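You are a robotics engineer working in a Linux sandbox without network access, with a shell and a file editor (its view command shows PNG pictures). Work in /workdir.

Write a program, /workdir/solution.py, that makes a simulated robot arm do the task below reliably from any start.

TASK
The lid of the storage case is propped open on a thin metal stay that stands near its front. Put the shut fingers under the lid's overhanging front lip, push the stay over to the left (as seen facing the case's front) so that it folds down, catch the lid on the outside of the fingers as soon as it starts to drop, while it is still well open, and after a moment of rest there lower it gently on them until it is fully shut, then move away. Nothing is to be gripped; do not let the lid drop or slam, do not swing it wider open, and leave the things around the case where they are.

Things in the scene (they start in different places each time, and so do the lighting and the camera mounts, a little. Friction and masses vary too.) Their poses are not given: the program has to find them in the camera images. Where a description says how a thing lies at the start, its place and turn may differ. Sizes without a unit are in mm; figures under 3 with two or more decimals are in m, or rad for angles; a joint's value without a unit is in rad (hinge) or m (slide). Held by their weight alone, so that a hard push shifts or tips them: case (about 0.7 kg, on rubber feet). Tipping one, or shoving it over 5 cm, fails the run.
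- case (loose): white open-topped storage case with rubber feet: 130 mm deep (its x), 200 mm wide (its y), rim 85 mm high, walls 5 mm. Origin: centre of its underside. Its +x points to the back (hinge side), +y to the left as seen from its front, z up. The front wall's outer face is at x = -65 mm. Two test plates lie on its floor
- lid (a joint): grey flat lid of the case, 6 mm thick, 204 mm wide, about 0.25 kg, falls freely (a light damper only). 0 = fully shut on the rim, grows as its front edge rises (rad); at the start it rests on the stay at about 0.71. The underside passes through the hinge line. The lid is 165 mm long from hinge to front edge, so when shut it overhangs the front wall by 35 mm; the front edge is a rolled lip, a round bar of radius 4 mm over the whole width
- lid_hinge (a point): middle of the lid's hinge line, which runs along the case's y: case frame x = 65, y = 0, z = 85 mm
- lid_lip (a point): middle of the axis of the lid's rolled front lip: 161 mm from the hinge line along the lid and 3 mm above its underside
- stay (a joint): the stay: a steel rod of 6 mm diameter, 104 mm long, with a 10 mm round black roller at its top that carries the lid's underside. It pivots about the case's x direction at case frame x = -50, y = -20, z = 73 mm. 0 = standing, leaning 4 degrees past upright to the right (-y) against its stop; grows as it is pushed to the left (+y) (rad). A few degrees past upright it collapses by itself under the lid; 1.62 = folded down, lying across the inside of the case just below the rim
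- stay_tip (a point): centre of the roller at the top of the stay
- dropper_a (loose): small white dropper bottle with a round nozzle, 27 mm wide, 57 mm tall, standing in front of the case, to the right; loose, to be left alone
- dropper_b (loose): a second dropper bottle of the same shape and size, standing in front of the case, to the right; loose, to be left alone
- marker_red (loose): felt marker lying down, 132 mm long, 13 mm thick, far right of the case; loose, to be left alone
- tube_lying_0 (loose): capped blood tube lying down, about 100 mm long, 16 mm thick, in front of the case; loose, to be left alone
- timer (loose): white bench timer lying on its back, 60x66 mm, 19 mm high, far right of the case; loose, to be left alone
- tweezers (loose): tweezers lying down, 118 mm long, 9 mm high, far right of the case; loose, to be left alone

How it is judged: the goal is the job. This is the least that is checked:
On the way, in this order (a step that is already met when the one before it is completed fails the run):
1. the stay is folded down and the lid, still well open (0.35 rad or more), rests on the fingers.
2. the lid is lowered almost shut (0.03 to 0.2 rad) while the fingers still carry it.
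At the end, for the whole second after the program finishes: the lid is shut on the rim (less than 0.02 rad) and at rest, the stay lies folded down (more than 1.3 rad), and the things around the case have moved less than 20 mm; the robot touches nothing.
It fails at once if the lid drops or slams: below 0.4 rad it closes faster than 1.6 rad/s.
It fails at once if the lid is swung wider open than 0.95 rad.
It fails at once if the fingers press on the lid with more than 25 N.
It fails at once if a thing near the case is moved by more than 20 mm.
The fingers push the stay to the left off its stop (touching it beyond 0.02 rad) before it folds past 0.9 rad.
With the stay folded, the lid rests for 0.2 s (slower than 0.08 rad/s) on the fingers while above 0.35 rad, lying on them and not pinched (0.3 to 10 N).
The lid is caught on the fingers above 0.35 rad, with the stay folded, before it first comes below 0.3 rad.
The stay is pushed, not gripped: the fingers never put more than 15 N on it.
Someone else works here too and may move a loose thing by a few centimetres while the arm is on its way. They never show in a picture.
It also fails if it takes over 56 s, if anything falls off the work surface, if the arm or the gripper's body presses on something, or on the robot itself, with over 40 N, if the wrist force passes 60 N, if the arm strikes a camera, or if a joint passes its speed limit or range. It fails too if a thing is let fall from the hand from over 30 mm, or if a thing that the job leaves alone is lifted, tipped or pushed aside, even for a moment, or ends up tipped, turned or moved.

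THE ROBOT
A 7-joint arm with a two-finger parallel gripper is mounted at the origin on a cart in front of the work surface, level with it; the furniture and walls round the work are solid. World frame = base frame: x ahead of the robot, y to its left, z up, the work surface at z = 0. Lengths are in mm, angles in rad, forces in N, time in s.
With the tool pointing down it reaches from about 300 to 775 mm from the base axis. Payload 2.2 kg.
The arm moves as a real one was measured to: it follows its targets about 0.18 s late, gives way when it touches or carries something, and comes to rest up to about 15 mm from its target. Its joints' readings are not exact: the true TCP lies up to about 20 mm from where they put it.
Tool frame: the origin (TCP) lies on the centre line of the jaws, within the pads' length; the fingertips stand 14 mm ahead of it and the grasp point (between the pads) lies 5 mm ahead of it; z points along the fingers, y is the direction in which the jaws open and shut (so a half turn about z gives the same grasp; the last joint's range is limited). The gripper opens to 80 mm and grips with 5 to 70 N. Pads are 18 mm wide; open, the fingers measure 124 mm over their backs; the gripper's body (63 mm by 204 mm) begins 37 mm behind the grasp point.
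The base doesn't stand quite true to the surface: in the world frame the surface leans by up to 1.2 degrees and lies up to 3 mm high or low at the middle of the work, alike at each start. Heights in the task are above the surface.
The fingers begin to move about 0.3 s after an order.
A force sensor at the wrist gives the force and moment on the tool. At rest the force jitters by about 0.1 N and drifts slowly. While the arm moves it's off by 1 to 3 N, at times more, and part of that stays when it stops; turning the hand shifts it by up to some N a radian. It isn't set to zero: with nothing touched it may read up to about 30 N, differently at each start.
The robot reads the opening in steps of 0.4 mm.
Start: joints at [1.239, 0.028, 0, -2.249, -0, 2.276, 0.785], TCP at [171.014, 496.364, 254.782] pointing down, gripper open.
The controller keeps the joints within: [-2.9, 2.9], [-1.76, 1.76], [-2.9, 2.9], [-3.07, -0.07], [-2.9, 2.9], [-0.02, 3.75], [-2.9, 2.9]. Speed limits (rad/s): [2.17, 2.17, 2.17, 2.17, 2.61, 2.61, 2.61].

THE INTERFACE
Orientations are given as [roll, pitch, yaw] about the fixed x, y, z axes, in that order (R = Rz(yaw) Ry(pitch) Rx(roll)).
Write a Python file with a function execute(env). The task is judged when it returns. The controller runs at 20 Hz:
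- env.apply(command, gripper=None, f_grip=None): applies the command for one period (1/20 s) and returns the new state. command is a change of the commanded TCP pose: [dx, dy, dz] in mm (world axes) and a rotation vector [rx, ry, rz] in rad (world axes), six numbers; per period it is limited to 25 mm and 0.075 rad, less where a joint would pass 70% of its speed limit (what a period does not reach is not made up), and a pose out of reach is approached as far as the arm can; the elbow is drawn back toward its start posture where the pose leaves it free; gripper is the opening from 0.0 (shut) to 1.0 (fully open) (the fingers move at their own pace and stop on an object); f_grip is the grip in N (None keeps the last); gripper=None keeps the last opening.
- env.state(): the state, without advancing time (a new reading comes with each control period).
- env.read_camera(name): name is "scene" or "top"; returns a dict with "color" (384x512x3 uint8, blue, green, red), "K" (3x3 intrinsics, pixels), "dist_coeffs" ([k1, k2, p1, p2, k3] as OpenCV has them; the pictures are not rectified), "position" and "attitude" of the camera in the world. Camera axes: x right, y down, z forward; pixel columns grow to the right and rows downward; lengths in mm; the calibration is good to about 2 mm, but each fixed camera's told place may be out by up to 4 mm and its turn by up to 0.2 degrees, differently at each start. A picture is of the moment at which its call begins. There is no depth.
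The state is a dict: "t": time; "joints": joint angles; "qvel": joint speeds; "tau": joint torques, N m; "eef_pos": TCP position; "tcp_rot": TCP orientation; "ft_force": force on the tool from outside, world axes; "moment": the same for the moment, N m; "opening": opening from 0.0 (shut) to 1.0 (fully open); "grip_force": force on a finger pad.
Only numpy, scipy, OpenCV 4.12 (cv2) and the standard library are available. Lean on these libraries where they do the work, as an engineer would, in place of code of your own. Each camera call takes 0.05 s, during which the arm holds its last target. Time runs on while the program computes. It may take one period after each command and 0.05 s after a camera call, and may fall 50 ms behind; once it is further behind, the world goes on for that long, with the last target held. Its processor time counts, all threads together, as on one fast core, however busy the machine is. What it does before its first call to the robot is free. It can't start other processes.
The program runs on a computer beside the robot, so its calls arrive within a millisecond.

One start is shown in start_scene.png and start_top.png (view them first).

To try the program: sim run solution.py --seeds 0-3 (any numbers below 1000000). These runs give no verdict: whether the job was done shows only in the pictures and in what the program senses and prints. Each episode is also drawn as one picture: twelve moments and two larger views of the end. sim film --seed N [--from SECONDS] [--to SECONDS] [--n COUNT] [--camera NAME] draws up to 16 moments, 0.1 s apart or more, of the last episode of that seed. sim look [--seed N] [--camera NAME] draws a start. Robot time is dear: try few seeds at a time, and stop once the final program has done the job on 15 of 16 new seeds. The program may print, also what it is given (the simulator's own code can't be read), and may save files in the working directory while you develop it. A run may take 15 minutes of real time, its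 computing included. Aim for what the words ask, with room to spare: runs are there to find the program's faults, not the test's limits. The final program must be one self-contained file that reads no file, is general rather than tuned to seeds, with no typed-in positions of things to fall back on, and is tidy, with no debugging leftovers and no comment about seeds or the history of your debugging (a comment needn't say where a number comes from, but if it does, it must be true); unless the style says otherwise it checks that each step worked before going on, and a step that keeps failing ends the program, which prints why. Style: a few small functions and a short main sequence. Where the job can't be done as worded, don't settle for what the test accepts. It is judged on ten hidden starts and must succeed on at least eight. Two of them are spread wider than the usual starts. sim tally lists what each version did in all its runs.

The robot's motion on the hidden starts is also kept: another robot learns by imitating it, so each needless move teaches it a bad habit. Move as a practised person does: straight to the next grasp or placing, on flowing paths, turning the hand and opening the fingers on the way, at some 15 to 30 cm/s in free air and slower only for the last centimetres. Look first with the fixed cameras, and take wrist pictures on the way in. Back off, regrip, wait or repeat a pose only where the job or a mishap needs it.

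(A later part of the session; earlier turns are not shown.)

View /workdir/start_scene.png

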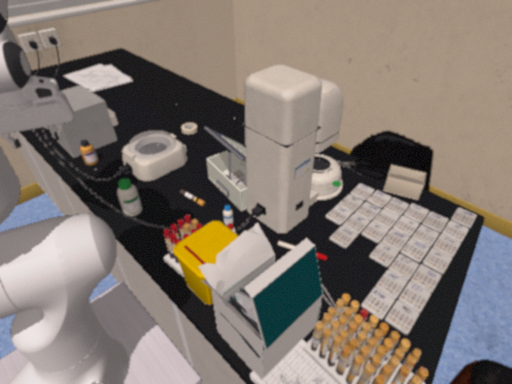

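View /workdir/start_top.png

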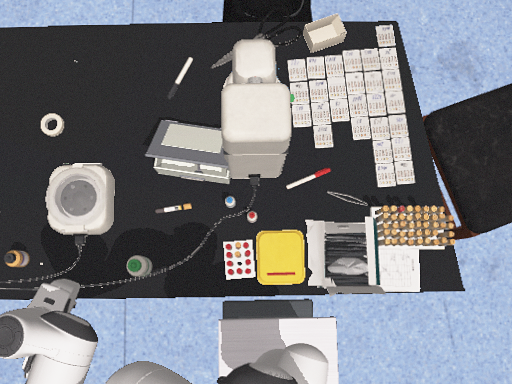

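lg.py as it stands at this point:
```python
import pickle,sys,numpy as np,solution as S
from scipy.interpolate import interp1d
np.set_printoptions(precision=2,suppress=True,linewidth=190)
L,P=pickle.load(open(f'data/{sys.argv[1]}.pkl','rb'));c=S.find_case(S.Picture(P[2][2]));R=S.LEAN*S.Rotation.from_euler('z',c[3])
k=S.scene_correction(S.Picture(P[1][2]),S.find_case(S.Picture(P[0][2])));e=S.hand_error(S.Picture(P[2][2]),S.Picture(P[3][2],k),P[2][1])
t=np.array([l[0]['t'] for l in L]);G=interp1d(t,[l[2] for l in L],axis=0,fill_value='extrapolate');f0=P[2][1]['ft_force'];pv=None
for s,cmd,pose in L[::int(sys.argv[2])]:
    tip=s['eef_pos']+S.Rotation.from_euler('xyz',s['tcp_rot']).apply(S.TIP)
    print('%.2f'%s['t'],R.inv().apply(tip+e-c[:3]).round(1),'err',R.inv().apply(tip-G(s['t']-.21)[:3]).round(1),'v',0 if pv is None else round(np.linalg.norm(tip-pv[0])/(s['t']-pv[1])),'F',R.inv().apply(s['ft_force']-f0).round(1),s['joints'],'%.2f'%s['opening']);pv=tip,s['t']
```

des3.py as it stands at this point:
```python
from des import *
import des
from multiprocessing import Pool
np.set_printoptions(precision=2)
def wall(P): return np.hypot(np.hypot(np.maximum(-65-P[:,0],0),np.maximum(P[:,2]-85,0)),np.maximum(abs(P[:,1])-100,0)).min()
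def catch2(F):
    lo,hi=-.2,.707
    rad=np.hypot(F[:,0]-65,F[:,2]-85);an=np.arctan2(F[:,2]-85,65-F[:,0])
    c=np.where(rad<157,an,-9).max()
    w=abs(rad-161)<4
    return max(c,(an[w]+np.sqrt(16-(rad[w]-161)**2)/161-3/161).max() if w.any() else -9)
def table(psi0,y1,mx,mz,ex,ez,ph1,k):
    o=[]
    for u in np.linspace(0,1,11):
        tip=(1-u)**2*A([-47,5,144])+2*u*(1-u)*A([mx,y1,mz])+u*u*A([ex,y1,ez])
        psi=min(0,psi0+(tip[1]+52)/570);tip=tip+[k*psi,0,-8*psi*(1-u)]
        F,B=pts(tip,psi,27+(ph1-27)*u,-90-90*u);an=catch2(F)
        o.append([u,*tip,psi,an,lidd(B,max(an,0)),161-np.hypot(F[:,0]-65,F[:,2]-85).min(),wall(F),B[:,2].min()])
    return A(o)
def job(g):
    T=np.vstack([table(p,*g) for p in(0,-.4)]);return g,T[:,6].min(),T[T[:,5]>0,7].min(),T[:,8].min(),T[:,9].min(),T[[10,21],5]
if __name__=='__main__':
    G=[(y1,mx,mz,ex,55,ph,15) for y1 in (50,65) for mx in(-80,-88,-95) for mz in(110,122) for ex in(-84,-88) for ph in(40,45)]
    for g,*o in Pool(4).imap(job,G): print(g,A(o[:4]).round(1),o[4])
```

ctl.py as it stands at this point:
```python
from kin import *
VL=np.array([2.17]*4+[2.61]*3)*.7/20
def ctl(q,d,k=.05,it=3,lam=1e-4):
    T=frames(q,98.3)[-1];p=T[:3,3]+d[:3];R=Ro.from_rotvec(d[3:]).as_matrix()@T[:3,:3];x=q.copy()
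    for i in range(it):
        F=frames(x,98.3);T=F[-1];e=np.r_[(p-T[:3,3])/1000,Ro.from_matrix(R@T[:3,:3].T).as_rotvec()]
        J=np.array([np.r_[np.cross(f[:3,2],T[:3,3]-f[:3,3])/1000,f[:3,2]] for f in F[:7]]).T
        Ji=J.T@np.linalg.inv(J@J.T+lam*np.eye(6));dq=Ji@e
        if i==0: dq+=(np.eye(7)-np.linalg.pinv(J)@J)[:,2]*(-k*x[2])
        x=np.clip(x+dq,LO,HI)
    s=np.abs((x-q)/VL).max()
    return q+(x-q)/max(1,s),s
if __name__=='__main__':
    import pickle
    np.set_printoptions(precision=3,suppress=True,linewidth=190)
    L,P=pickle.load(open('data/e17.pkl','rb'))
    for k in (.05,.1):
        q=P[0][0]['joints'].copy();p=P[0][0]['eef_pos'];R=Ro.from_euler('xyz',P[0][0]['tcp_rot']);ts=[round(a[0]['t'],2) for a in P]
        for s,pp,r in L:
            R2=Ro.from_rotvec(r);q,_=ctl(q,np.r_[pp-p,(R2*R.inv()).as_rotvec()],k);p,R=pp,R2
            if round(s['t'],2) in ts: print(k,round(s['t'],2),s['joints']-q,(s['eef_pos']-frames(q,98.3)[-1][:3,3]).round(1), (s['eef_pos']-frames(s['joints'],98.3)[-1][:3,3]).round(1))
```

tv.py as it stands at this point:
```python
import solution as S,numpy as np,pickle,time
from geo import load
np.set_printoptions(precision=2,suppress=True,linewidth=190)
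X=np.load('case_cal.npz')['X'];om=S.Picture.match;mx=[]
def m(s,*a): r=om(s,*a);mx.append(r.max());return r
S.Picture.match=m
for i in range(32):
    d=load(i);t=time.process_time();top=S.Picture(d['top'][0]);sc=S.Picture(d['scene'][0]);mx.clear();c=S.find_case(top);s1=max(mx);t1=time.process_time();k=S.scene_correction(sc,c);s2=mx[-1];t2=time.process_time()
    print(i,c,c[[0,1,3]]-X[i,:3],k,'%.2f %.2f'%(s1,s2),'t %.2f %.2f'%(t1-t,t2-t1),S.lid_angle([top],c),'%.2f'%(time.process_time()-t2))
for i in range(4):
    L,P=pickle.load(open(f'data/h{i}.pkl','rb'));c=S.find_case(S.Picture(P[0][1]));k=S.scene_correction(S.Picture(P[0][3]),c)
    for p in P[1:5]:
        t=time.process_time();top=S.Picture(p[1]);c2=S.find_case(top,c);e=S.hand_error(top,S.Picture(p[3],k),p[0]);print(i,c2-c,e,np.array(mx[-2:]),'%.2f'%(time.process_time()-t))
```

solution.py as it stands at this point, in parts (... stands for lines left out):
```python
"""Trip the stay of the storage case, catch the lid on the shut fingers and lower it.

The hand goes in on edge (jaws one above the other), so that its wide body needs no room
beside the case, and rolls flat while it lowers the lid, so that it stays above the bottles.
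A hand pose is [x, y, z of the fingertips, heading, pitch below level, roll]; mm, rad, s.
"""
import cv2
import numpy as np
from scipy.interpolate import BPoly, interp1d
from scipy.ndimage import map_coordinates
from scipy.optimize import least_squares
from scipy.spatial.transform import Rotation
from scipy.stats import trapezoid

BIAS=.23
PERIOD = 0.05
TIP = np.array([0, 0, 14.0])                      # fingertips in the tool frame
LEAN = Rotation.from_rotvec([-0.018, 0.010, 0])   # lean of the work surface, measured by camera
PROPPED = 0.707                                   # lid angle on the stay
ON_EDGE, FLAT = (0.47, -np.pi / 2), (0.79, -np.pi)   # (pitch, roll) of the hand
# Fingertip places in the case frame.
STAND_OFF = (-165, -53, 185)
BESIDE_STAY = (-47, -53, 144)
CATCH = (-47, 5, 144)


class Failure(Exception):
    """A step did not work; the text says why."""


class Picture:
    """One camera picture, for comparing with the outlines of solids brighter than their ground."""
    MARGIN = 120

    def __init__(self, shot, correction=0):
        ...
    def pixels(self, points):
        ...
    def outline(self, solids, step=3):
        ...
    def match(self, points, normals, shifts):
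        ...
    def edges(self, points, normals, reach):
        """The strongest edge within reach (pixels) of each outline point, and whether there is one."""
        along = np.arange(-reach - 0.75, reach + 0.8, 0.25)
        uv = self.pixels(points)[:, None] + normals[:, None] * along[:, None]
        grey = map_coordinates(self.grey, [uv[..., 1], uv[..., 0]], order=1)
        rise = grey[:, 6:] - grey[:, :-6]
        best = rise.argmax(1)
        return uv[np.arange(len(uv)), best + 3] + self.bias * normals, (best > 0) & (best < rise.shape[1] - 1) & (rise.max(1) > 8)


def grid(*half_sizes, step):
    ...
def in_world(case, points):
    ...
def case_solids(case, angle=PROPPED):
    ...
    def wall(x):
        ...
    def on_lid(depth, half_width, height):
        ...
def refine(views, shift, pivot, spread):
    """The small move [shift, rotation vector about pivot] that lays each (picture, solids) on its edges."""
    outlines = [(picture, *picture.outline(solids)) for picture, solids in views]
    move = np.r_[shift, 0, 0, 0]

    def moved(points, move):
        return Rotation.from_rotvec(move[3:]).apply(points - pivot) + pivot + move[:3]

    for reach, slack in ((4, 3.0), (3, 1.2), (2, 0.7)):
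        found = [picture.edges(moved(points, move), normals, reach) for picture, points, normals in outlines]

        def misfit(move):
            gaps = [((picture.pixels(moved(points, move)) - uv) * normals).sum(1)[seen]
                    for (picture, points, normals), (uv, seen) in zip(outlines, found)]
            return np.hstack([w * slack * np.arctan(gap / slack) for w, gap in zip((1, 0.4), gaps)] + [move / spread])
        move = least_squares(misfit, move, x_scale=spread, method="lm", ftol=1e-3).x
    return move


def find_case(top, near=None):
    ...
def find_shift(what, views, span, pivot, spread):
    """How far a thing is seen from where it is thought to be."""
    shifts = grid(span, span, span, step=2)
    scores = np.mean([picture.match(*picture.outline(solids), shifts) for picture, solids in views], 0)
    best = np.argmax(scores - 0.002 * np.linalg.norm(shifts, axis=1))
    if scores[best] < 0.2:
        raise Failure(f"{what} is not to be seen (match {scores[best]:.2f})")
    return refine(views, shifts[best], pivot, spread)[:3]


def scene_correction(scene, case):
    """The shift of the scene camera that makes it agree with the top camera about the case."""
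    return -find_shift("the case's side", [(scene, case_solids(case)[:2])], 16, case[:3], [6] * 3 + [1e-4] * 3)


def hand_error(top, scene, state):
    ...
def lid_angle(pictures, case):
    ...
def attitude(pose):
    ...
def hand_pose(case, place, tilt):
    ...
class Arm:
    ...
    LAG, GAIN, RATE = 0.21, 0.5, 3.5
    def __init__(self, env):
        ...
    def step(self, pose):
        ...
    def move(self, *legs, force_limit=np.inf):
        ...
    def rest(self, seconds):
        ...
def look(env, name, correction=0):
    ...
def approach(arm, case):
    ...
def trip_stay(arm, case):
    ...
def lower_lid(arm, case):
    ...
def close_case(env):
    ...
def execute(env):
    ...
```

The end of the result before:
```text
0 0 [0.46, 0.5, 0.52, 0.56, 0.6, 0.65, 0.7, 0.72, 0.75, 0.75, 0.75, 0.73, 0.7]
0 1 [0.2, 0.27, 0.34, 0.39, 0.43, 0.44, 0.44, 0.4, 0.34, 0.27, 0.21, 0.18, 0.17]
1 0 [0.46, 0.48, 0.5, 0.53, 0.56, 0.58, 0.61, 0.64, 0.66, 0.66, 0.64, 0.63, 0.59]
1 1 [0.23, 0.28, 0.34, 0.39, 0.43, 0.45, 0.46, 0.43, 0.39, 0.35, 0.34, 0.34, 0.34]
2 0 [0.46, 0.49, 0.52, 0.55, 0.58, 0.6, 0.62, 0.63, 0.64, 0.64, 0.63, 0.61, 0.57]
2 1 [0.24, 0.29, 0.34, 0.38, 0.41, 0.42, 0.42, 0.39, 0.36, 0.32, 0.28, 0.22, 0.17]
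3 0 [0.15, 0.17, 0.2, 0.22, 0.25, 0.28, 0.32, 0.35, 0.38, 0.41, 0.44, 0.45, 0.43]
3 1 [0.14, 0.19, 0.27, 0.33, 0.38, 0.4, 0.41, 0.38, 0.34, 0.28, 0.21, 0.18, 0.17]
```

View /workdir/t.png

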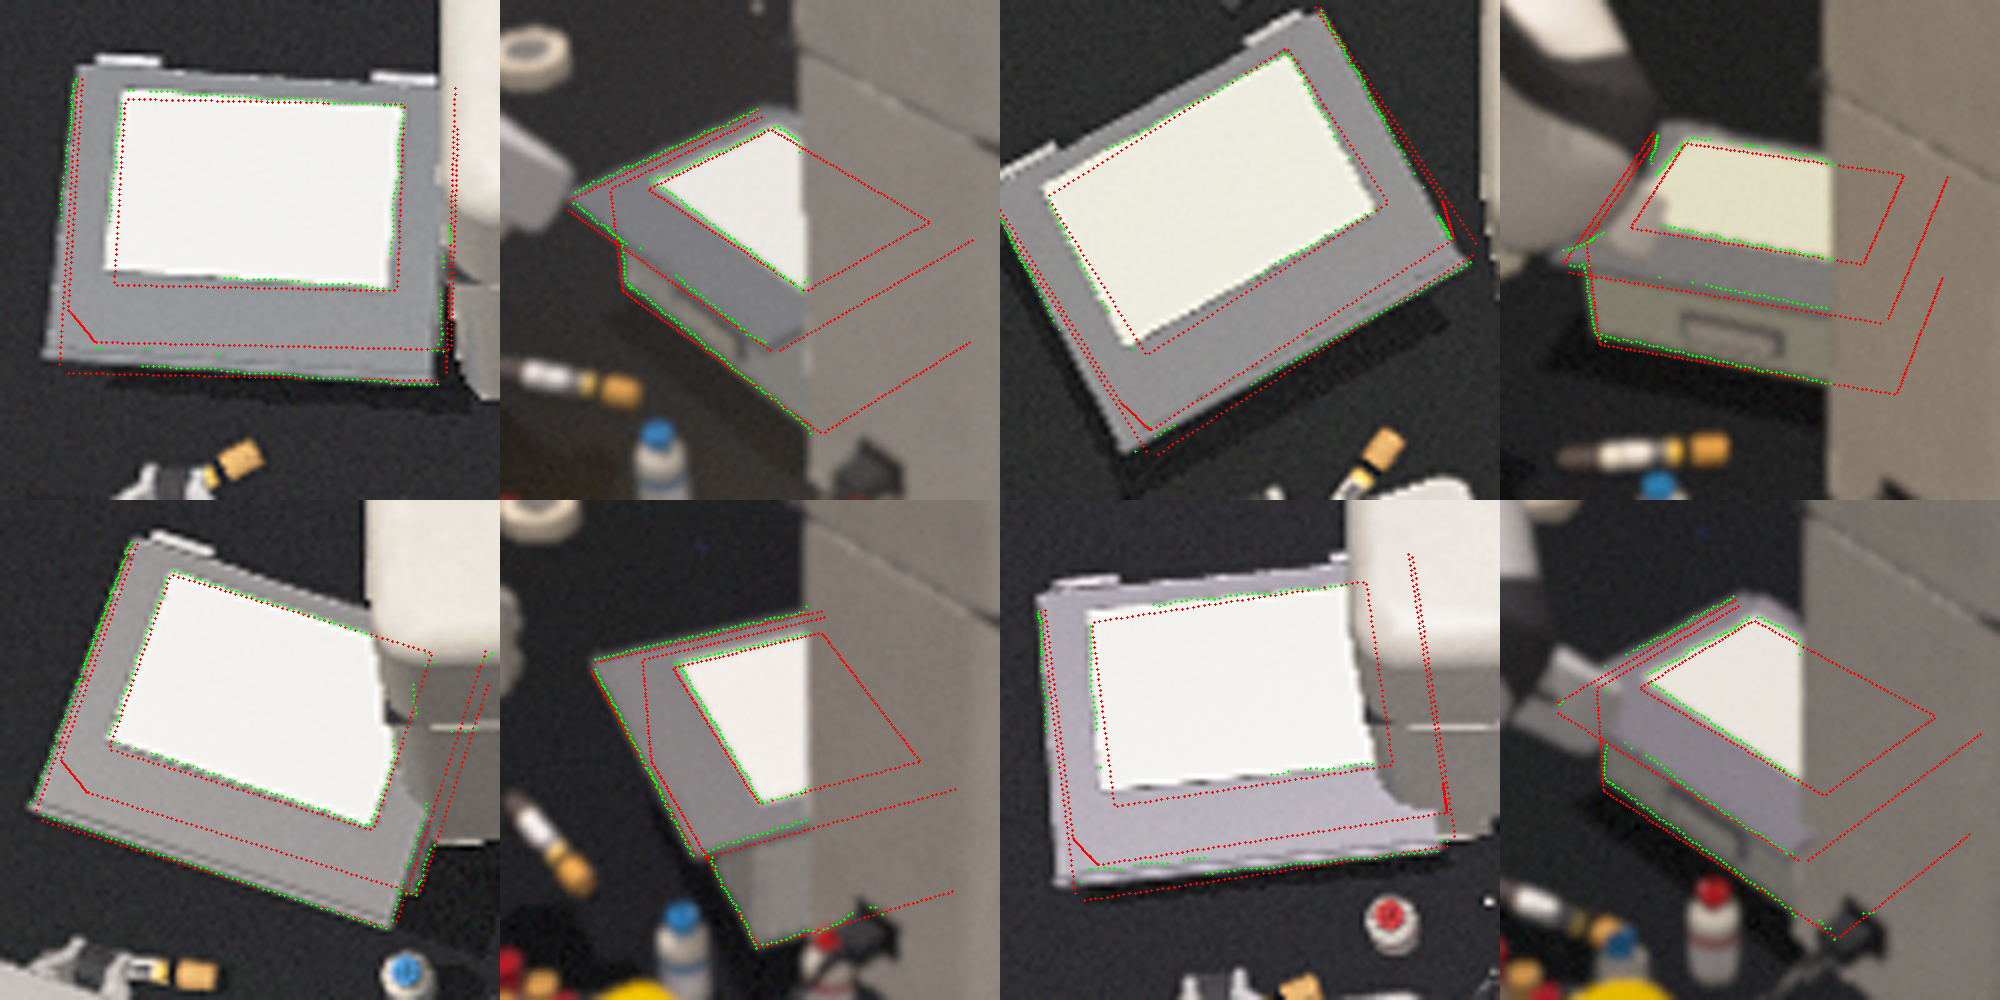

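```bash
cd /workdir; cat > mv.py <<'E'
import solution as S,pickle,numpy as np,sys
np.set_printoptions(precision=3,suppress=True,linewidth=190)
def track(top,c,angles):
    best=None
    for a in angles:
        sh=S.grid(10,10,0,step=2);b=[]
        for yaw in np.arange(-.06,.07,.03):
            s=top.match(*top.outline(S.case_solids(c+[0,0,0,yaw],a),6),sh);b.append((s.max(),*sh[s.argmax()],yaw))
        c2=c+max(b)[1:];m=S.refine([(top,S.case_solids(c2,a))],np.zeros(3),c2[:3],[20,20,.01,1e-4,1e-4,.2]);c2=c2+m[[0,1,2,5]]
        P,N=top.outline(S.case_solids(c2,a));e,ok=top.edges(P,N,2);r=((top.pixels(P)-e)*N).sum(1);s=(ok*np.exp(-r*r)).mean()
        if not best or s>best[0]: best=s,a,c2
    return best
if __name__=='__main__':
  for k in sys.argv[2:]:
    L,P=pickle.load(open(f'data/{sys.argv[1]}{k}.pkl','rb'));c=S.find_case(S.Picture(P[0][2]));R=S.Rotation.from_euler('z',-c[3])
    for j,an in((2,[.707]),(4,np.arange(.6,.7,.01)),(-2,[0])):
        s,a,c2=track(S.Picture(P[j][2]),c,an);print(k,P[j][1]['t'],round(s,2),round(a,3),R.apply(c2[:3]-c[:3]).round(1),round(c2[3]-c[3],3))
E
python3 mv.py r 0 1 2 3; python3 lg.py r0 2 | sed -n '38,100p' | cut -c1-100
```

```text
0 2.85 0.71 0.707 [-0.  0.  0.] 0.0
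0 5.85 0.59 0.63 [-0.3 -0.1  0. ] 0.001
0 10.0 0.57 0 [2.8 3.9 0. ] -0.045
1 2.8583 0.84 0.707 [ 0.  0. -0.] 0.0
1 5.8583 0.74 0.64 [-0.5  0.  -0. ] -0.0
1 10.0083 0.66 0 [3.2 3.7 0. ] -0.064
2 2.85 0.61 0.707 [-0. -0.  0.] -0.0
2 5.85 0.53 0.63 [-0. -0.  0.] -0.001
2 10.0 0.55 0 [1.4 2.2 0. ] -0.016
3 2.8583 0.54 0.707 [ 0.1 -0.   0. ] 0.0
3 5.8583 0.48 0.63 [-0.  -0.1  0. ] -0.001
3 10.0083 0.47 0 [ 3.8  4.6 -0. ] -0.051
4.00 [-87.1 -53.1 159.9] err [-0.1  0.1 -0.8] v 132 F [-1.   1.4 -0.3] [ 0.51  0.24 -0.12 -2.36 -2.5
4.10 [-75.4 -52.8 155.3] err [-0.2  0.3 -1.2] v 126 F [ 0.3  0.1 -0.1] [ 0.49  0.27 -0.11 -2.32 -2.5
4.20 [-65.3 -52.7 150.9] err [-1.   0.4 -1.1] v 111 F [ 0.7 -0.   0.5] [ 0.47  0.3  -0.1  -2.29 -2.5
4.30 [-57.2 -52.1 147.2] err [-1.2  0.8 -1.1] v 89 F [ 0.5  0.2 -0.1] [ 0.46  0.33 -0.09 -2.26 -2.52
4.40 [-51.4 -50.  144.5] err [-1.   1.4 -1.2] v 67 F [-0.4  0.6 -0.4] [ 0.45  0.35 -0.08 -2.24 -2.52
4.50 [-48.1 -46.1 143. ] err [-0.6  2.2 -1.3] v 53 F [ 0.2  0.3 -0.5] [ 0.44  0.36 -0.07 -2.23 -2.52
4.60 [-46.9 -40.4 142.6] err [ 0.1  3.1 -1.4] v 58 F [ 0.3  0.8 -0.1] [ 0.43  0.37 -0.06 -2.22 -2.52
4.70 [-46.7 -35.  142.9] err [ 0.3  2.4 -1.1] v 55 F [-0.3 -0.9  0.1] [ 0.43  0.37 -0.05 -2.21 -2.52
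4.80 [-46.9 -30.9 143.1] err [ 0.2  0.2 -0.9] v 41 F [-0.1 -0.8 -0.9] [ 0.43  0.37 -0.04 -2.2  -2.5 
4.90 [-47.  -26.2 143.2] err [ 0.  -1.6 -0.8] v 47 F [ 0.6 -1.  -0.5] [ 0.43  0.37 -0.04 -2.2  -2.47
5.00 [-47.2 -20.3 143.2] err [-0.2 -2.  -0.8] v 59 F [ 0.2 -1.  -0.7] [ 0.43  0.38 -0.03 -2.19 -2.45
5.10 [-47.3 -13.5 143.2] err [-0.3 -1.6 -0.8] v 68 F [-1.4 -0.2 -1.4] [ 0.44  0.38 -0.01 -2.18 -2.42
5.20 [-47.5  -6.7 143.2] err [-0.5 -1.  -0.8] v 69 F [-0.4 -0.8 -1. ] [ 0.44  0.39 -0.01 -2.18 -2.41
5.30 [-47.5  -0.8 143.4] err [-0.5 -0.3 -0.6] v 58 F [ 0.3  0.5 -0.8] [ 0.45  0.4  -0.   -2.17 -2.39
5.40 [-47.2   3.2 143.8] err [-0.1  0.3 -0.2] v 40 F [-0.8  1.1 -0.8] [ 0.45  0.4   0.   -2.16 -2.38
5.50 [-47.2   4.2 143.4] err [-0.1 -0.5 -0.6] v 11 F [-1.7 -0.3 -0.5] [ 0.45  0.4   0.   -2.16 -2.38
5.60 [-47.4   4.2 142.8] err [-0.4 -0.8 -1.1] v 6 F [-1.7  0.2 -0.6] [ 0.45  0.4   0.   -2.16 -2.37 
5.70 [-47.4   4.2 142.8] err [-0.4 -0.8 -1.2] v 0 F [-1.4 -0.  -0.8] [ 0.45  0.4   0.   -2.16 -2.37 
5.80 [-47.4   4.2 142.8] err [-0.4 -0.8 -1.2] v 0 F [-1.4  0.  -0.7] [ 0.45  0.4   0.   -2.16 -2.37 
5.95 [-47.4   4.2 142.9] err [-0.4 -0.8 -1.1] v 0 F [-1.3 -0.  -0.8] [ 0.45  0.4   0.   -2.16 -2.37 
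6.05 [-47.4   4.2 142.9] err [-0.3 -0.8 -1.1] v 1 F [-1.4 -0.1 -0.7] [ 0.45  0.4   0.   -2.16 -2.37 
6.15 [-47.4   4.2 142.9] err [-0.3 -0.9 -1.1] v 1 F [-1.3 -0.2 -0.6] [ 0.45  0.4   0.   -2.16 -2.37 
6.25 [-47.4   4.1 142.8] err [ 0.1 -1.1 -1. ] v 1 F [-1.1 -0.8 -1. ] [ 0.45  0.4   0.   -2.16 -2.37 
6.35 [-47.7   4.4 142.7] err [ 0.6 -1.2 -0.8] v 4 F [-0.5 -0.5 -0.9] [ 0.45  0.4   0.   -2.16 -2.36 
6.45 [-48.4   5.5 142.6] err [ 1.3 -0.7 -0.3] v 13 F [-0.6 -0.2 -1.3] [ 0.45  0.4   0.   -2.16 -2.36
6.55 [-49.6   7.5 142.3] err [1.8 0.5 0.1] v 23 F [-1.4 -0.8 -1.2] [ 0.46  0.4   0.   -2.16 -2.35  2
6.65 [-51.8  10.1 141.3] err [1.6 2.2 0.2] v 36 F [ 0.2 -0.4 -1.3] [ 0.46  0.4   0.   -2.16 -2.34  2
6.75 [-54.6  12.5 139.6] err [ 1.2  3.4 -0.2] v 41 F [-1.  -0.5 -1.1] [ 0.47  0.4   0.   -2.16 -2.33
6.85 [-57.2  13.5 137.6] err [ 1.3  3.1 -0.6] v 34 F [-0.1 -0.4 -0.8] [ 0.47  0.4  -0.   -2.16 -2.32
6.95 [-59.5  13.8 135.6] err [ 2.   2.  -0.5] v 31 F [-1.4 -0.7 -1. ] [ 0.47  0.4  -0.01 -2.16 -2.31
7.05 [-61.9  14.2 133.5] err [2.7 1.  0. ] v 32 F [-1.1 -1.2 -0.9] [ 0.48  0.4  -0.01 -2.16 -2.3   2
7.15 [-64.6  15.5 131.1] err [2.9 0.8 0.5] v 39 F [-0.7 -0.2 -0.3] [ 0.49  0.4  -0.02 -2.16 -2.29  2
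7.25 [-67.8  17.2 127.9] err [2.4 1.2 0.5] v 48 F [-1.5 -0.4 -2.7] [ 0.49  0.41 -0.02 -2.16 -2.27  2
7.35 [-71.3  18.8 124.2] err [1.5 1.6 0.1] v 53 F [-0.6 -0.9 -1.1] [ 0.5   0.41 -0.03 -2.16 -2.26  2
7.45 [-74.4  19.7 120.1] err [ 0.6  1.3 -0.3] v 52 F [-1.8  0.1 -2.2] [ 0.51  0.41 -0.03 -2.16 -2.25
7.55 [-77.2  19.8 115.9] err [-0.1  0.4 -0.6] v 51 F [-0.8 -0.5 -2.5] [ 0.51  0.42 -0.04 -2.16 -2.24
7.65 [-79.9  19.6 111.7] err [-0.9 -0.7 -0.6] v 50 F [-2.8 -2.  -2.4] [ 0.51  0.42 -0.04 -2.16 -2.23
7.75 [-82.5  19.2 107.4] err [-1.8 -2.  -0.5] v 51 F [-2.2 -1.1 -1.9] [ 0.52  0.43 -0.05 -2.16 -2.22
7.85 [-85.4  19.3 103. ] err [-3.2 -2.7 -0.2] v 52 F [-0.8 -0.9 -1.9] [ 0.52  0.43 -0.05 -2.16 -2.21
7.95 [-88.1  19.8  98.5] err [-4.7 -2.9  0.2] v 53 F [-2.7 -1.2 -1.9] [ 0.52  0.44 -0.05 -2.16 -2.2 
8.05 [-89.4  20.4  93.7] err [-5.  -2.9  0.6] v 50 F [-3.1 -1.9 -2.9] [ 0.52  0.45 -0.05 -2.16 -2.19
8.15 [-89.6  20.7  88.2] err [-4.4 -3.1  0.6] v 55 F [-4.  -3.5 -2.6] [ 0.52  0.46 -0.06 -2.15 -2.18
8.25 [-89.1  21.7  82.5] err [-3.3 -2.5  0.5] v 58 F [-2.8 -3.4 -2.5] [ 0.52  0.48 -0.06 -2.13 -2.17
8.35 [-88.1  23.1  77. ] err [-2.  -1.4  0.3] v 58 F [-3.4 -4.  -2.2] [ 0.52  0.5  -0.06 -2.12 -2.16
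8.45 [-87.1  24.3  71.9] err [-0.8 -0.4 -0. ] v 54 F [-3.4 -3.2 -2.4] [ 0.52  0.51 -0.06 -2.11 -2.16
8.55 [-86.6  25.3  67.3] err [-0.2  0.5 -0.3] v 47 F [-2.3 -3.3 -3. ] [ 0.52  0.53 -0.06 -2.1  -2.15
8.65 [-86.3  26.2  63.8] err [ 0.1  1.3 -0.1] v 37 F [-2.  -3.2 -2.5] [ 0.52  0.54 -0.07 -2.09 -2.15
8.75 [-85.   27.7  62.8] err [1.3 2.7 2. ] v 22 F [-0.7 -1.3 -1.4] [ 0.52  0.54 -0.07 -2.08 -2.15  2
8.85 [-84.9  27.8  62.3] err [1.6 2.9 3.7] v 6 F [-1.9 -1.6 -1.7] [ 0.52  0.54 -0.06 -2.08 -2.15  2.
8.95 [-86.   28.4  61.4] err [3.7 3.5 3.9] v 15 F [-2.3 -2.7 -1.6] [ 0.51  0.55 -0.06 -2.08 -2.15  2
9.05 [-89.8  30.   59.3] err [6.5 5.  1.2] v 46 F [-1.7 -2.6 -1.2] [ 0.51  0.54 -0.05 -2.08 -2.15  2
9.15 [-98.5  31.5  56.5] err [ 7.2  6.5 -5. ] v 93 F [-0.5 -1.7 -1.8] [ 0.51  0.54 -0.04 -2.1  -2.14
9.25 [-110.    32.1   59.3] err [ 7.3  7.1 -9.6] v 118 F [-1.5 -2.  -2.6] [ 0.51  0.51 -0.03 -2.14 -
9.35 [-120.6   31.8   71.4] err [ 7.6  6.8 -8.2] v 161 F [-1.1 -1.9 -3. ] [ 0.51  0.46 -0.02 -2.18 -
9.45 [-130.2   30.7   91.4] err [ 7.9  5.7 -2.1] v 222 F [-1.4 -1.8 -0.9] [ 0.51  0.4  -0.01 -2.23 -
9.55 [-139.6   29.2  115.4] err [7.3 4.2 4.8] v 258 F [-1.2 -1.8 -2.4] [ 0.51  0.32 -0.01 -2.29 -2.0
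9.65 [-149.1   27.3  139.4] err [5.6 2.4 8.5] v 258 F [-0.5 -3.2 -0.9] [ 0.51  0.24 -0.01 -2.34 -1.9
9.75 [-158.    25.5  160.5] err [3.2 0.5 6.6] v 230 F [-2.  -2.7 -0.9] [ 0.52  0.17 -0.01 -2.38 -1.8
9.85 [-165.3   23.6  177. ] err [ 0.5 -1.3  2.2] v 181 F [-2.3 -2.  -0.3] [ 0.52  0.11 -0.   -2.42 -
```

```bash
cd /workdir; cat > des4.py <<'E'
from des3 import *
def table(psi0,via,mid,low,ph1,k=14):
    y1=min(75,20+130*-min(0,psi0+.1));o=[]
    for u in np.r_[np.linspace(0,1,7),1+np.linspace(.2,1,5)]:
        if u<=1: tip=(1-u)**2*A([-47,5,144])+2*u*(1-u)*A([via[0],y1,via[1]])+u*u*A([mid[0],y1,mid[1]]);w=u
        else: tip=A([mid[0],y1,mid[1]])*(2-u)+(u-1)*A([low[0],y1,low[1]]);w=1
        psi=min(0,psi0+(tip[1]+52)/570);tip=tip+[k*psi,0,0]
        F,B=pts(tip,psi,27+(ph1-27)*w,-90-90*w);an=catch2(F);z=toolR(psi,r(27+(ph1-27)*w),0)[:,2]
        o.append([u,*tip,psi,an,lidd(B,max(an,0)),161-np.hypot(F[:,0]-65,F[:,2]-85).min(),wall(F),B[:,2].min(),(tip-lid_point(161,tip[1],3,max(an,0)))@z])
    return A(o)
print('u tip psi angle | body-lid under-lip wall low s')
for p in(0,-.4,-.6): print(table(p,(-65,134),(-73,110),(-91,57),38))
E
python3 des4.py
```

```text
u tip psi angle | body-lid under-lip wall low s
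[[  0.   -47.     5.   144.     0.     0.65  10.56  34.41  47.86  75.78  31.47]
 [  0.17 -52.72   9.58 140.28   0.     0.62  12.3   31.21  42.71  73.54  29.72]
 [  0.33 -57.89  13.33 135.78   0.     0.59  12.98  29.34  37.69  76.58  29.04]
 [  0.5  -62.5   16.25 130.5    0.     0.54  12.97  28.16  33.27  84.25  29.04]
 [  0.67 -66.56  18.33 124.44   0.     0.48  12.71  27.21  29.52  95.51  29.29]
 [  0.83 -70.06  19.58 117.61   0.     0.4   12.73  26.14  26.06 109.05  29.27]
 [  1.   -73.    20.   110.     0.     0.32  14.05  24.63  22.5  123.35  28.56]
 [  1.2  -76.6   20.    99.4    0.     0.25  14.3   23.16  18.01 112.75  28.31]
 [  1.4  -80.2   20.    88.8    0.     0.18  15.42  20.81  14.45 102.15  27.14]
 [  1.6  -83.8   20.    78.2    0.     0.1   17.52  17.62  13.38  91.55  24.96]
 [  1.8  -87.4   20.    67.6    0.     0.02  20.78  13.65  16.98  80.95  21.61]
 [  2.   -91.    20.    57.     0.    -0.06  19.09   8.95  20.58  70.35  23.03]]
[[  0.   -51.2    5.   144.    -0.3    0.64   8.08  33.04  47.86  75.78  27.35]
 [  0.17 -56.52  21.5  140.28  -0.27   0.6    8.11  30.49  42.71  73.54  26.53]
 [  0.33 -61.35  35.   135.78  -0.25   0.57   7.44  28.65  37.85  76.58  26.  ]
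 [  0.5  -65.71  45.5  130.5   -0.23   0.53   5.45  26.35  34.06  84.25  26.19]
 [  0.67 -69.58  53.   124.44  -0.22   0.48  12.9   25.52  31.12  95.51  26.73]
 [  0.83 -72.97  57.5  117.61  -0.21   0.41  11.65  25.15  28.46 109.05  27.07]
 [  1.   -75.87  59.   110.    -0.21   0.33  10.04  24.2   22.63 123.35  26.71]
 [  1.2  -79.47  59.    99.4   -0.21   0.26  10.15  22.72  18.22 112.75  26.59]
 [  1.4  -83.07  59.    88.8   -0.21   0.19  11.12  20.37  14.78 102.15  25.55]
 [  1.6  -86.67  59.    78.2   -0.21   0.11  13.11  17.18  13.82  91.55  23.48]
 [  1.8  -90.27  59.    67.6   -0.21   0.03  16.34  13.21  17.42  80.95  20.17]
 [  2.   -93.87  59.    57.    -0.21  -0.05  14.5    8.52  21.02  70.35  20.73]]
[[  0.   -54.     5.   144.    -0.5    0.65   5.62  32.13  47.86  75.78  24.34]
 [  0.17 -59.2   26.39 140.28  -0.46   0.6    4.75  29.69  42.71  73.54  23.81]
 [  0.33 -63.93  43.89 135.78  -0.43   0.57   3.29  28.31  38.07  76.58  23.61]
 [  0.5  -68.21  57.5  130.5   -0.41   0.53   7.25  26.32  34.81  84.25  23.94]
 [  0.67 -72.03  67.22 124.44  -0.39   0.49  12.01  23.92  32.6   95.51  24.65]
 [  0.83 -75.38  73.06 117.61  -0.38   0.42   9.38  24.06  29.23 109.05  25.33]
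 [  1.   -78.28  75.   110.    -0.38   0.35   9.53  23.6   22.68 123.35  25.25]
 [  1.2  -81.88  75.    99.4   -0.38   0.28   9.5   22.11  18.4  112.75  25.29]
 [  1.4  -85.48  75.    88.8   -0.38   0.21  10.25  19.75  15.21 102.15  24.5 ]
 [  1.6  -89.08  75.    78.2   -0.38   0.13  12.28  16.56  14.44  91.55  22.53]
 [  1.8  -92.68  75.    67.6   -0.38   0.05  15.49  12.59  18.04  80.95  19.4 ]
 [  2.   -96.28  75.    57.    -0.38  -0.04  15.48   7.9   21.64  70.35  18.88]]
```

```bash
cd /workdir; cp solution.py v1_solution.py; cat > solution.py <<'E'
"""Trip the stay of the storage case, catch the lid on the shut fingers and lower it.

The hand goes in on edge (one jaw above the other), so that its wide body needs no room beside
the case, and rolls flat as the lid comes down, so that it stays above the bottles in front.
The cameras find both the case and the hand, so only their relative place has to be right.

Units are mm, rad and s. A case pose is [x, y, z, yaw]. A hand pose is [x, y, z of the
fingertips, heading, pitch below level, roll]. A solid is (front corners, back corners, edge radius).
"""
from itertools import product

import cv2
import numpy as np
from scipy.interpolate import BPoly, interp1d
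from scipy.ndimage import map_coordinates
from scipy.optimize import least_squares
from scipy.spatial.transform import Rotation
from scipy.stats import trapezoid

PERIOD = 0.05
TIP = np.array([0, 0, 14.0])                          # fingertips in the tool frame
LEAN = Rotation.from_rotvec([-0.018, 0.010, 0])       # of the work surface, measured with the cameras
ON_EDGE, FLAT = (0.47, -np.pi / 2), (0.66, -np.pi)    # (pitch, roll) of the hand
PROPPED = 0.707                                       # lid angle on the stay
LID_ANGLES = (0, 0.03, 0.06, 0.1, 0.2, 0.3, 0.4, 0.5, 0.55, 0.58, 0.61, 0.635, 0.66, 0.685, PROPPED)

# Search windows for the case: (shift, turn, step of the turn). The widest covers the arm's work area.
ANYWHERE, NEARBY, IN_PLACE = (180, 0.9, 0.1), (66, 0.24, 0.04), (40, 0.08, 0.04)
WORK_AREA_MIDDLE = np.array([560.0, 230, -5, 0])


class Failure(Exception):
    """A step did not work; the text says why."""


class Picture:
    """A camera picture taken now, for comparing with the outlines of solids paler than their ground."""
    BORDER = 150
    CAMERAS = {"top": (0.0, 1.0), "scene": (0.23, 0.4)}   # pixels by which pale things spread, weight in a fit

    def __init__(self, env, name, correction=0):
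        self.state, shot = env.state(), env.read_camera(name)
        self.bloom, self.weight = self.CAMERAS[name]
        self.K, self.k1, self.origin = shot["K"], shot["dist_coeffs"][0], shot["position"] + correction
        self.axes = Rotation.from_euler("xyz", shot["attitude"]).as_matrix()
        grey = cv2.cvtColor(shot["color"], cv2.COLOR_BGR2GRAY).astype(np.float32)
        self.grey, soft = cv2.GaussianBlur(grey, (0, 0), 0.6), cv2.GaussianBlur(np.sqrt(grey), (0, 0), 1)
        gx, gy = cv2.Sobel(soft, -1, 1, 0), cv2.Sobel(soft, -1, 0, 1)
        self.slopes = [np.pad(g / (cv2.magnitude(gx, gy) + 2), self.BORDER) for g in (gx, gy)]

    def pixels(self, points):
        local = (points - self.origin) @ self.axes
        uv = local[..., :2] / local[..., 2:]
        return uv * (1 + self.k1 * (uv * uv).sum(-1, keepdims=True)) * self.K[0, 0] + self.K[:2, 2]

    def outline(self, solids, step=3):
        """Points along the solids' outlines, leaving out their backs, and the inward normals in the picture."""
        points, normals = [], []
        for front, back, radius in solids:
            corners = np.vstack([front, back])
            uv = self.pixels(corners)
            ring = cv2.convexHull(uv.astype(np.float32), returnPoints=False)[:, 0]
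            for i, j in zip(ring, np.roll(ring, -1)):
                edge, (du, dv) = corners[j] - corners[i], uv[j] - uv[i]
                if min(i, j) < len(front) and np.hypot(du, dv) > 3:
                    share = np.arange(step / 2, np.linalg.norm(edge), step) / np.linalg.norm(edge)
                    out = np.cross(edge, corners[i] - self.origin)
                    points += list(corners[i] + np.outer(share, edge) + radius * out / np.linalg.norm(out))
                    normals += [np.array([-dv, du]) / np.hypot(du, dv)] * len(share)
        return np.array(points), np.array(normals)

    def match(self, solids, shifts, step=3):
        """How well the solids' outlines fit the picture (at most 1) for each of their shifts in space."""
        points, normals = self.outline(solids, step)
        moved = np.rint(self.pixels(points.mean(0) + shifts) - self.pixels(points.mean(0))).astype(int)
        r = abs(moved).max()
        score = np.zeros((2 * r + 1, 2 * r + 1), np.float32)
        for (u, v), normal in zip(np.rint(self.pixels(points)).astype(int) + self.BORDER, normals):
            for slope, share in zip(self.slopes, normal):
                cv2.scaleAdd(slope[v - r:v + r + 1, u - r:u + r + 1], share, score, score)
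        return score[moved[:, 1] + r, moved[:, 0] + r] / len(points)

    def edges(self, points, normals, reach):
        """The strongest edge within reach (pixels) of each outline point, and whether there is one."""
        along = np.arange(-reach - 0.75, reach + 0.8, 0.25)
        uv = self.pixels(points)[:, None] + normals[:, None] * along[:, None]
        grey = map_coordinates(self.grey, [uv[..., 1], uv[..., 0]], order=1)
        rise = grey[:, 6:] - grey[:, :-6]
        best = rise.argmax(1)
        seen = (best > 0) & (best < rise.shape[1] - 1) & (rise.max(1) > 8)
        return uv[np.arange(len(uv)), best + 3] + self.bloom * normals, seen


def refine(views, shift, pivot, spread):
    """The small move [shift, rotation vector about pivot] that lays each (picture, solids) on its edges."""
    outlines = [(picture, *picture.outline(solids)) for picture, solids in views]

    def moved(points, move):
        return Rotation.from_rotvec(move[3:]).apply(points - pivot) + pivot + move[:3]

    def misfit(move, found, slack):
        terms = [move / spread]
        for (picture, points, normals), (uv, seen) in zip(outlines, found):
            gaps = ((picture.pixels(moved(points, move)) - uv) * normals).sum(1)[seen]
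            terms.append(picture.weight * slack * np.arctan(gaps / slack))
        return np.concatenate(terms)

    move = np.r_[shift, 0, 0, 0]
    for reach, slack in ((4, 3.0), (3, 1.2), (2, 0.7)):
        found = [picture.edges(moved(points, move), normals, reach) for picture, points, normals in outlines]
        move = least_squares(misfit, move, args=(found, slack), x_scale=spread, method="lm", ftol=1e-3).x
    return move


def grid(*spans):
    step = max(2, spans[0] // 60)
    return np.array(np.meshgrid(*(np.arange(-span, span + 1, step) for span in spans))).reshape(3, -1).T


def in_world(case, points):
    return (LEAN * Rotation.from_euler("z", case[3])).apply(points) + case[:3]


def case_solids(case, angle):
    """The box, the lid and the pale panel on the lid."""
    def wall(x):
        return [(x, y, z) for y in (-100, 100) for z in (3.5, 85)]

    def across_lid(from_hinge, half_width, height):
        c, s = np.cos(angle), np.sin(angle)
        return [(65 - from_hinge * c + height * s, y, 85 + from_hinge * s + height * c) for y in (-half_width, half_width)]

    corners = in_world(case, wall(-65) + wall(65) + across_lid(162, 99, 3) + across_lid(3, 99, 3)
                       + across_lid(117.7, 75, 6.3) + across_lid(15, 75, 6.3))
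    return [(corners[:4], corners[4:8], 0), (corners[8:10], corners[10:12], 3), (corners[12:], corners[:0], 0)]


def find_case(pictures, near, window, angles=(PROPPED,)):
    """The case pose within the window, and the lid angle among those given, that fit the pictures best."""
    span, turn, turn_step = window
    shifts, tries = grid(span, span, 0), []
    for angle, yaw in product(angles, np.arange(-turn, turn + 0.01, turn_step)):
        solids = case_solids(near + [0, 0, 0, yaw], angle)
        scores = np.mean([picture.match(solids, shifts, step=10) for picture in pictures], 0)
        tries.append((scores.max(), angle, *shifts[scores.argmax()], yaw))
    score, angle, *change = max(tries)
    if score < 0.2:
        raise Failure(f"the case is not to be seen (match {score:.2f})")
    case = near + change
    move = refine([(pictures[0], case_solids(case, angle))], np.zeros(3), case[:3], [20, 20, 0.01, 1e-4, 1e-4, 0.2])
    return case + move[[0, 1, 2, 5]], angle


def find_shift(what, views, span, pivot, spread):
    """How far a thing is seen from where it is thought to be."""
    shifts = grid(span, span, span)
    scores = np.mean([picture.match(solids, shifts) for picture, solids in views], 0)
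    best = np.argmax(scores - 0.002 * np.linalg.norm(shifts, axis=1))
    if scores[best] < 0.2:
        raise Failure(f"{what} is not to be seen (match {scores[best]:.2f})")
    return refine(views, shifts[best], pivot, spread)[:3]


def survey(env):
    """The case's pose, and the shift of the scene camera that makes it agree with the top camera there."""
    top, scene = Picture(env, "top"), Picture(env, "scene")
    rough, _ = find_case([top], WORK_AREA_MIDDLE, ANYWHERE)
    case, _ = find_case([top], rough, NEARBY)
    views = [(scene, case_solids(case, PROPPED)[:2])]
    return case, -find_shift("the case's side", views, 16, case[:3], [6] * 3 + [1e-4] * 3)


def tool(state):
    """The fingertips' place and the tool's rotation by the joint readings."""
    turn = Rotation.from_euler("xyz", state["tcp_rot"])
    return state["eef_pos"] + turn.apply(TIP), turn


def hand_error(top, scene):
    """Where the cameras see the fingertips of the hand on edge, less where the joint readings put them."""
    def body(picture, ends):
        tip, turn = tool(picture.state)
        front, back = (tip + turn.apply([(x, 92.7 * end, z) for end in ends for x in (-half, half)])
                       for half, z in ((11.9, -53.3), (15.3, -102)))
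        return picture, [(front, back, 7)]

    views = [body(top, [1]), body(scene, [1, -1])]   # from above, only the body's upper end shows
    return find_shift("the hand", views, 26, tool(scene.state)[0], [15] * 3 + [0.012] * 3)


def attitude(pose):
    return Rotation.from_euler("ZYZ", [pose[3], pose[4] + np.pi / 2, pose[5] + np.pi])


def skew(case, place):
    """How far the hand must point to the right of square at a case-frame place for joint 5 to stay in range."""
    x, y, _ = in_world(case, place)
    return max(0, case[3] - np.arctan2(y, x) + 0.18)


def hand_pose(case, place, tilt):
    """The pose with the fingertips at a case-frame place; a skewed hand reaches further, so it stays back."""
    turned = skew(case, place)
    return np.r_[in_world(case, np.add(place, [-14 * turned, 0, 0])), case[3] - turned, tilt]


def carrying_y(case):
    """Where along the lip the lid is carried: a skewed hand's body has to clear the lid's left corner."""
    return min(75, 15 + 130 * skew(case, (-47, -53, 144)))


def ease(share):
    return trapezoid.cdf(share, 0.3, 0.7)


def plan(start, *legs, overlap=0.3):
    """One pose per period along legs (seconds, Bezier control poses...), each flowing into the next."""
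    times = np.arange(PERIOD, sum(leg[0] - overlap for leg in legs) + overlap + PERIOD / 2, PERIOD)
    path = start
    for seconds, *poses in legs:
        path = path + BPoly(np.array([start, *poses])[:, None], [0, 1])(ease(times / seconds)) - start
        times, start = times - (seconds - overlap), poses[-1]
    return path


class Arm:
    """Follows paths with the fingers shut, trimming the command against the joints' friction."""
    LAG, GAIN, RATE = 0.21, 0.5, 3.5

    def __init__(self, env):
        state = env.state()
        tip, turn = tool(state)
        self.env, self.drift, self.sent = env, np.zeros(6), (state["eef_pos"], turn)
        self.pose = np.r_[tip, state["tcp_rot"][2] + ON_EDGE[1], np.pi / 2, ON_EDGE[1]]
        self.past = [(state["t"] - 1, self.pose), (state["t"], self.pose)]

    def step(self, pose):
        state = self.env.state()
        self.pose, self.past = pose, self.past[-10:] + [(state["t"] + PERIOD, pose)]
        due = interp1d(*zip(*self.past), axis=0)(state["t"] - self.LAG)
        tip, turn = tool(state)
        error = np.r_[due[:3] - tip, (attitude(due) * turn.inv()).as_rotvec()]
        if abs(pose - due).max() > 1e-3:
            self.drift += self.RATE * PERIOD * error
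        trim = self.drift + self.GAIN * error
        turn = Rotation.from_rotvec(trim[3:]) * attitude(pose)
        tcp = pose[:3] + trim[:3] - turn.apply(TIP)
        command = np.r_[tcp - self.sent[0], (turn * self.sent[1].inv()).as_rotvec()]
        self.sent = tcp, turn
        return self.env.apply(command, gripper=0.0, f_grip=20)

    def follow(self, path, force_limit=np.inf):
        """Run the path; False if it was cut short by a push on the hand."""
        free = self.env.state()["ft_force"]
        return all(np.linalg.norm(self.step(pose)["ft_force"] - free) < force_limit for pose in path)


def way_in(start, seconds, case, depth):
    """To a place in front of the case, in under the lip to the right of the stay, and across to the left."""
    before = hand_pose(case, (-165, -53, 185), ON_EDGE)
    beside = hand_pose(case, (depth - 47, -53, 144), ON_EDGE)
    across = hand_pose(case, (depth - 47, carrying_y(case) / 2, 144), ON_EDGE)
    back = np.r_[attitude(beside).apply([0, 0, -60]), 0, 0, 0]
    midway = np.r_[0.35 * start[:3] + 0.65 * before[:3], start[3], ON_EDGE]
    return plan(start, (seconds, midway, before), (1.4, beside + back, beside), (1.4, across))


def trip_stay(arm, case, correction, seconds, depth):
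    """Go in and push the stay over, correcting the path by pictures of the case and the hand on the way."""
    start, n = arm.pose, round(seconds / PERIOD)
    path = way_in(start, seconds, case, depth)
    arm.follow(path[:n - 1])
    top = Picture(arm.env, "top")
    case, _ = find_case([top], case, NEARBY)
    arm.follow(path[n - 1:n])
    scene = Picture(arm.env, "scene", correction)
    if scene.state["opening"] > 0.03:
        raise Failure("the fingers did not shut")
    error = np.r_[hand_error(top, scene), 0]
    change = way_in(start, seconds, case - error, depth)[n:] - path[n:]
    blend = ease(np.arange(1, len(change) + 1) * PERIOD / 0.7)
    unhindered = arm.follow(path[n:] + blend[:, None] * change, force_limit=8)
    return case, error, unhindered


def rest_and_look(arm, case):
    arm.follow([arm.pose] * 8)
    return find_case([Picture(arm.env, "top")], case, IN_PLACE, LID_ANGLES)


def catch_lid(arm, case, correction):
    """Get the lid to rest on the fingers; returns the case's pose as the arm's own readings have it."""
    seconds, depth = 2.7, 0
    for _ in range(3):
        case, error, unhindered = trip_stay(arm, case, correction, seconds, depth)
        case, angle = rest_and_look(arm, case)
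        if angle > 0.67:   # on the stay or on high fingers: only a lid on the fingers follows them down
            arm.follow(plan(arm.pose, (0.6, arm.pose - [0, 0, 12, 0, 0, 0])))
            case, angle = rest_and_look(arm, case)
        if angle < 0.35:
            raise Failure(f"the lid fell past the fingers, to {angle:.2f} rad")
        if angle <= 0.67:
            return case - error
        seconds, depth = 1.4, depth + (4 if unhindered else -4)
    raise Failure("the stay still stands after three tries")


def lower_lid(arm, case):
    """Roll flat while the lid is high, set it down on a slant that lets the lip slide off, and draw away."""
    y = carrying_y(case)
    rolling = hand_pose(case, (-64, y, 134), np.mean([ON_EDGE, FLAT], 0))
    flat, low, out, away = (hand_pose(case, (x, y, z), FLAT) for x, z in ((-71, 110), (-89, 57), (-165, 60), (-165, 150)))
    path = plan(arm.pose, (1.9, rolling, flat), (1.7, low), overlap=0.5)
    arm.follow(np.vstack([path, plan(low, (1.1, out, away))]))


def execute(env):
    try:
        arm = Arm(env)
        case, correction = survey(env)
        case = catch_lid(arm, case, correction)
        lower_lid(arm, case)
        _, angle = find_case([Picture(env, "top"), Picture(env, "scene", correction)], case, IN_PLACE, LID_ANGLES)
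        if angle > 0.05:
            raise Failure(f"the lid stays open by about {angle:.2f} rad")
        print("The lid is shut.")
    except Failure as reason:
        print("Stopped:", reason)
E
cat > off.py <<'E'
import solution as S,numpy as np,pickle
np.set_printoptions(precision=3,suppress=True,linewidth=190)
class Play:
    def __init__(s,*shots): s.shots=list(shots)
    def state(s): return s.shots[0][1]
    def read_camera(s,n): m,_,p=s.shots.pop(0);assert m==n;return p
def pic(shot,cor=0): return S.Picture(Play(shot),shot[0],cor)
def rec(name): return pickle.load(open(f'data/{name}.pkl','rb'))
E
cat > tv.py <<'E'
from off import *
import time,kin
print(np.abs(S.attitude([0,0,0,.3,.5,-1.2]).as_matrix()-kin.toolR(.3,.5,-1.2)).max())
for k in range(4):
    L,P=rec(f'r{k}');T=[time.process_time()];tk=lambda:T.append(time.process_time())
    c,cor=S.survey(Play(*P[:2]));tk();top=pic(P[2]);c2,_=S.find_case([top],c,S.NEARBY);tk();e=S.hand_error(top,pic(P[3],cor));tk()
    c3,a=S.find_case([pic(P[4])],c2,S.IN_PLACE,S.LID_ANGLES);tk();c4,b=S.find_case([pic(P[5]),pic(P[6],cor)],c3,S.IN_PLACE,S.LID_ANGLES);tk()
    print(c,e,c3-c,a,c4-c,b,np.diff(T), S.find_case([top],c2,S.IN_PLACE,S.LID_ANGLES)[1])
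from ctl import *
PP=[np.r_[p[:2],-5,p[2]] for p in list(np.load('poses.npy')[[1,3,7,13,17,18,22,26,30]])+[np.array(a) for a in ([680,320,.7],[480,160,.7],[480,330,-.6],[690,150,-.6])]]
for c in PP:
    start=np.r_[frames(Q0,112.3)[-1][:3,3],-.332,np.pi/2,-np.pi/2];path=S.way_in(start,2.7,c,0)
    class A: pose=path[-1];follow=lambda s,p:setattr(s,'p',p)
    a=A();S.lower_lid(a,c);path=np.vstack([path,a.p]);q=Q0;Sp=[];Q=[];rr=[]
    for x in path:
        R=S.attitude(x).as_matrix();T=frames(q,98.3)[-1];d=np.r_[x[:3]-14*R[:,2]-T[:3,3],Ro.from_matrix(R@T[:3,:3].T).as_rotvec()];q,s=ctl(q,d,.06);Sp.append(s);Q.append(q);rr.append(np.linalg.norm(d[3:]))
    v=np.linalg.norm(np.diff(path[:,:3],axis=0),axis=1)*20;Q=np.array(Q)
    print(c,'speed %.2f %.2f rot %.3f v %.0f vjunction %.0f'%(max(Sp[:55]),max(Sp[55:]),max(rr),v.max(),v[40:60].min()),'margin',np.minimum(Q-LO,HI-Q).min(0).round(2))
E
OMP_NUM_THREADS=1 python3 tv.py
```

```text
2.220446049250313e-16
[633.991 236.956  -5.     -0.018] [-1.801  0.523 -5.188] [-0.548 -0.201  0.     0.001] 0.635 [ 2.184  3.457  0.    -0.042] 0.03 [0.123 0.037 0.016 0.125 0.239] 0.707
[634.623 292.165  -5.      0.56 ] [-7.919  5.224 -4.702] [-0.155 -0.051 -0.    -0.   ] 0.635 [-0.113  4.276 -0.    -0.065] 0.03 [0.122 0.038 0.015 0.135 0.255] 0.707
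[603.407 201.212  -5.     -0.333] [-1.669  1.466 -6.568] [-0.262 -0.017  0.    -0.001] 0.635 [ 2.023  1.585  0.    -0.017] 0 [0.125 0.037 0.014 0.128 0.248] 0.707
[600.059 201.204  -5.      0.138] [-5.323 -2.305 -4.178] [ 1.351  0.384  0.    -0.002] 0.61 [ 2.445  4.489  0.    -0.05 ] 0.03 [0.125 0.038 0.014 0.13  0.248] 0.707
[633.851 293.075  -5.      0.563] speed 0.82 0.60 rot 0.061 v 300 vjunction 57 margin [1.66 1.21 2.63 0.47 0.06 0.92 0.72]
[599.347 202.181  -5.      0.134] speed 0.83 0.65 rot 0.059 v 284 vjunction 63 margin [1.66 1.31 2.65 0.28 0.08 1.02 0.68]
[550.009 278.588  -5.     -0.236] speed 0.68 0.69 rot 0.059 v 193 vjunction 47 margin [1.66 1.25 2.76 0.42 0.91 1.31 1.  ]
[597.894 242.77   -5.      0.398] speed 0.83 0.63 rot 0.061 v 291 vjunction 57 margin [1.66 1.3  2.65 0.33 0.05 1.   0.69]
[582.319 315.604  -5.      0.257] speed 0.82 0.65 rot 0.059 v 237 vjunction 54 margin [1.66 1.25 2.67 0.39 0.09 0.98 0.69]
[654.54  205.232  -5.     -0.458] speed 0.72 0.69 rot 0.059 v 255 vjunction 61 margin [1.66 1.11 2.74 0.6  1.05 1.32 1.12]
[495.756 286.348  -5.      0.469] speed 0.88 0.65 rot 0.061 v 241 vjunction 47 margin [1.66 1.42 2.67 0.14 0.04 1.07 0.67]
[554.256 173.411  -5.     -0.159] speed 0.72 0.68 rot 0.059 v 253 vjunction 58 margin [1.66 1.36 2.73 0.18 0.48 1.2  0.83]
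[532.266 185.758  -5.     -0.116] speed 0.71 0.68 rot 0.059 v 244 vjunction 56 margin [1.66 1.39 2.73 0.13 0.45 1.21 0.82]
[680.  320.   -5.    0.7] speed 0.83 0.56 rot 0.061 v 326 vjunction 59 margin [1.66 1.12 2.57 0.57 0.06 0.83 0.73]
[480.  160.   -5.    0.7] speed 0.91 0.69 rot 0.061 v 329 vjunction 43 margin [1.66 1.27 2.57 0.   0.03 1.07 0.66]
[480.  330.   -5.   -0.6] speed 0.60 0.67 rot 0.059 v 186 vjunction 30 margin [1.58 1.13 2.78 0.76 1.6  1.47 1.12]
[690.  150.   -5.   -0.6] speed 0.74 0.69 rot 0.059 v 286 vjunction 68 margin [1.66 1.06 2.72 0.61 1.15 1.36 1.18]
```

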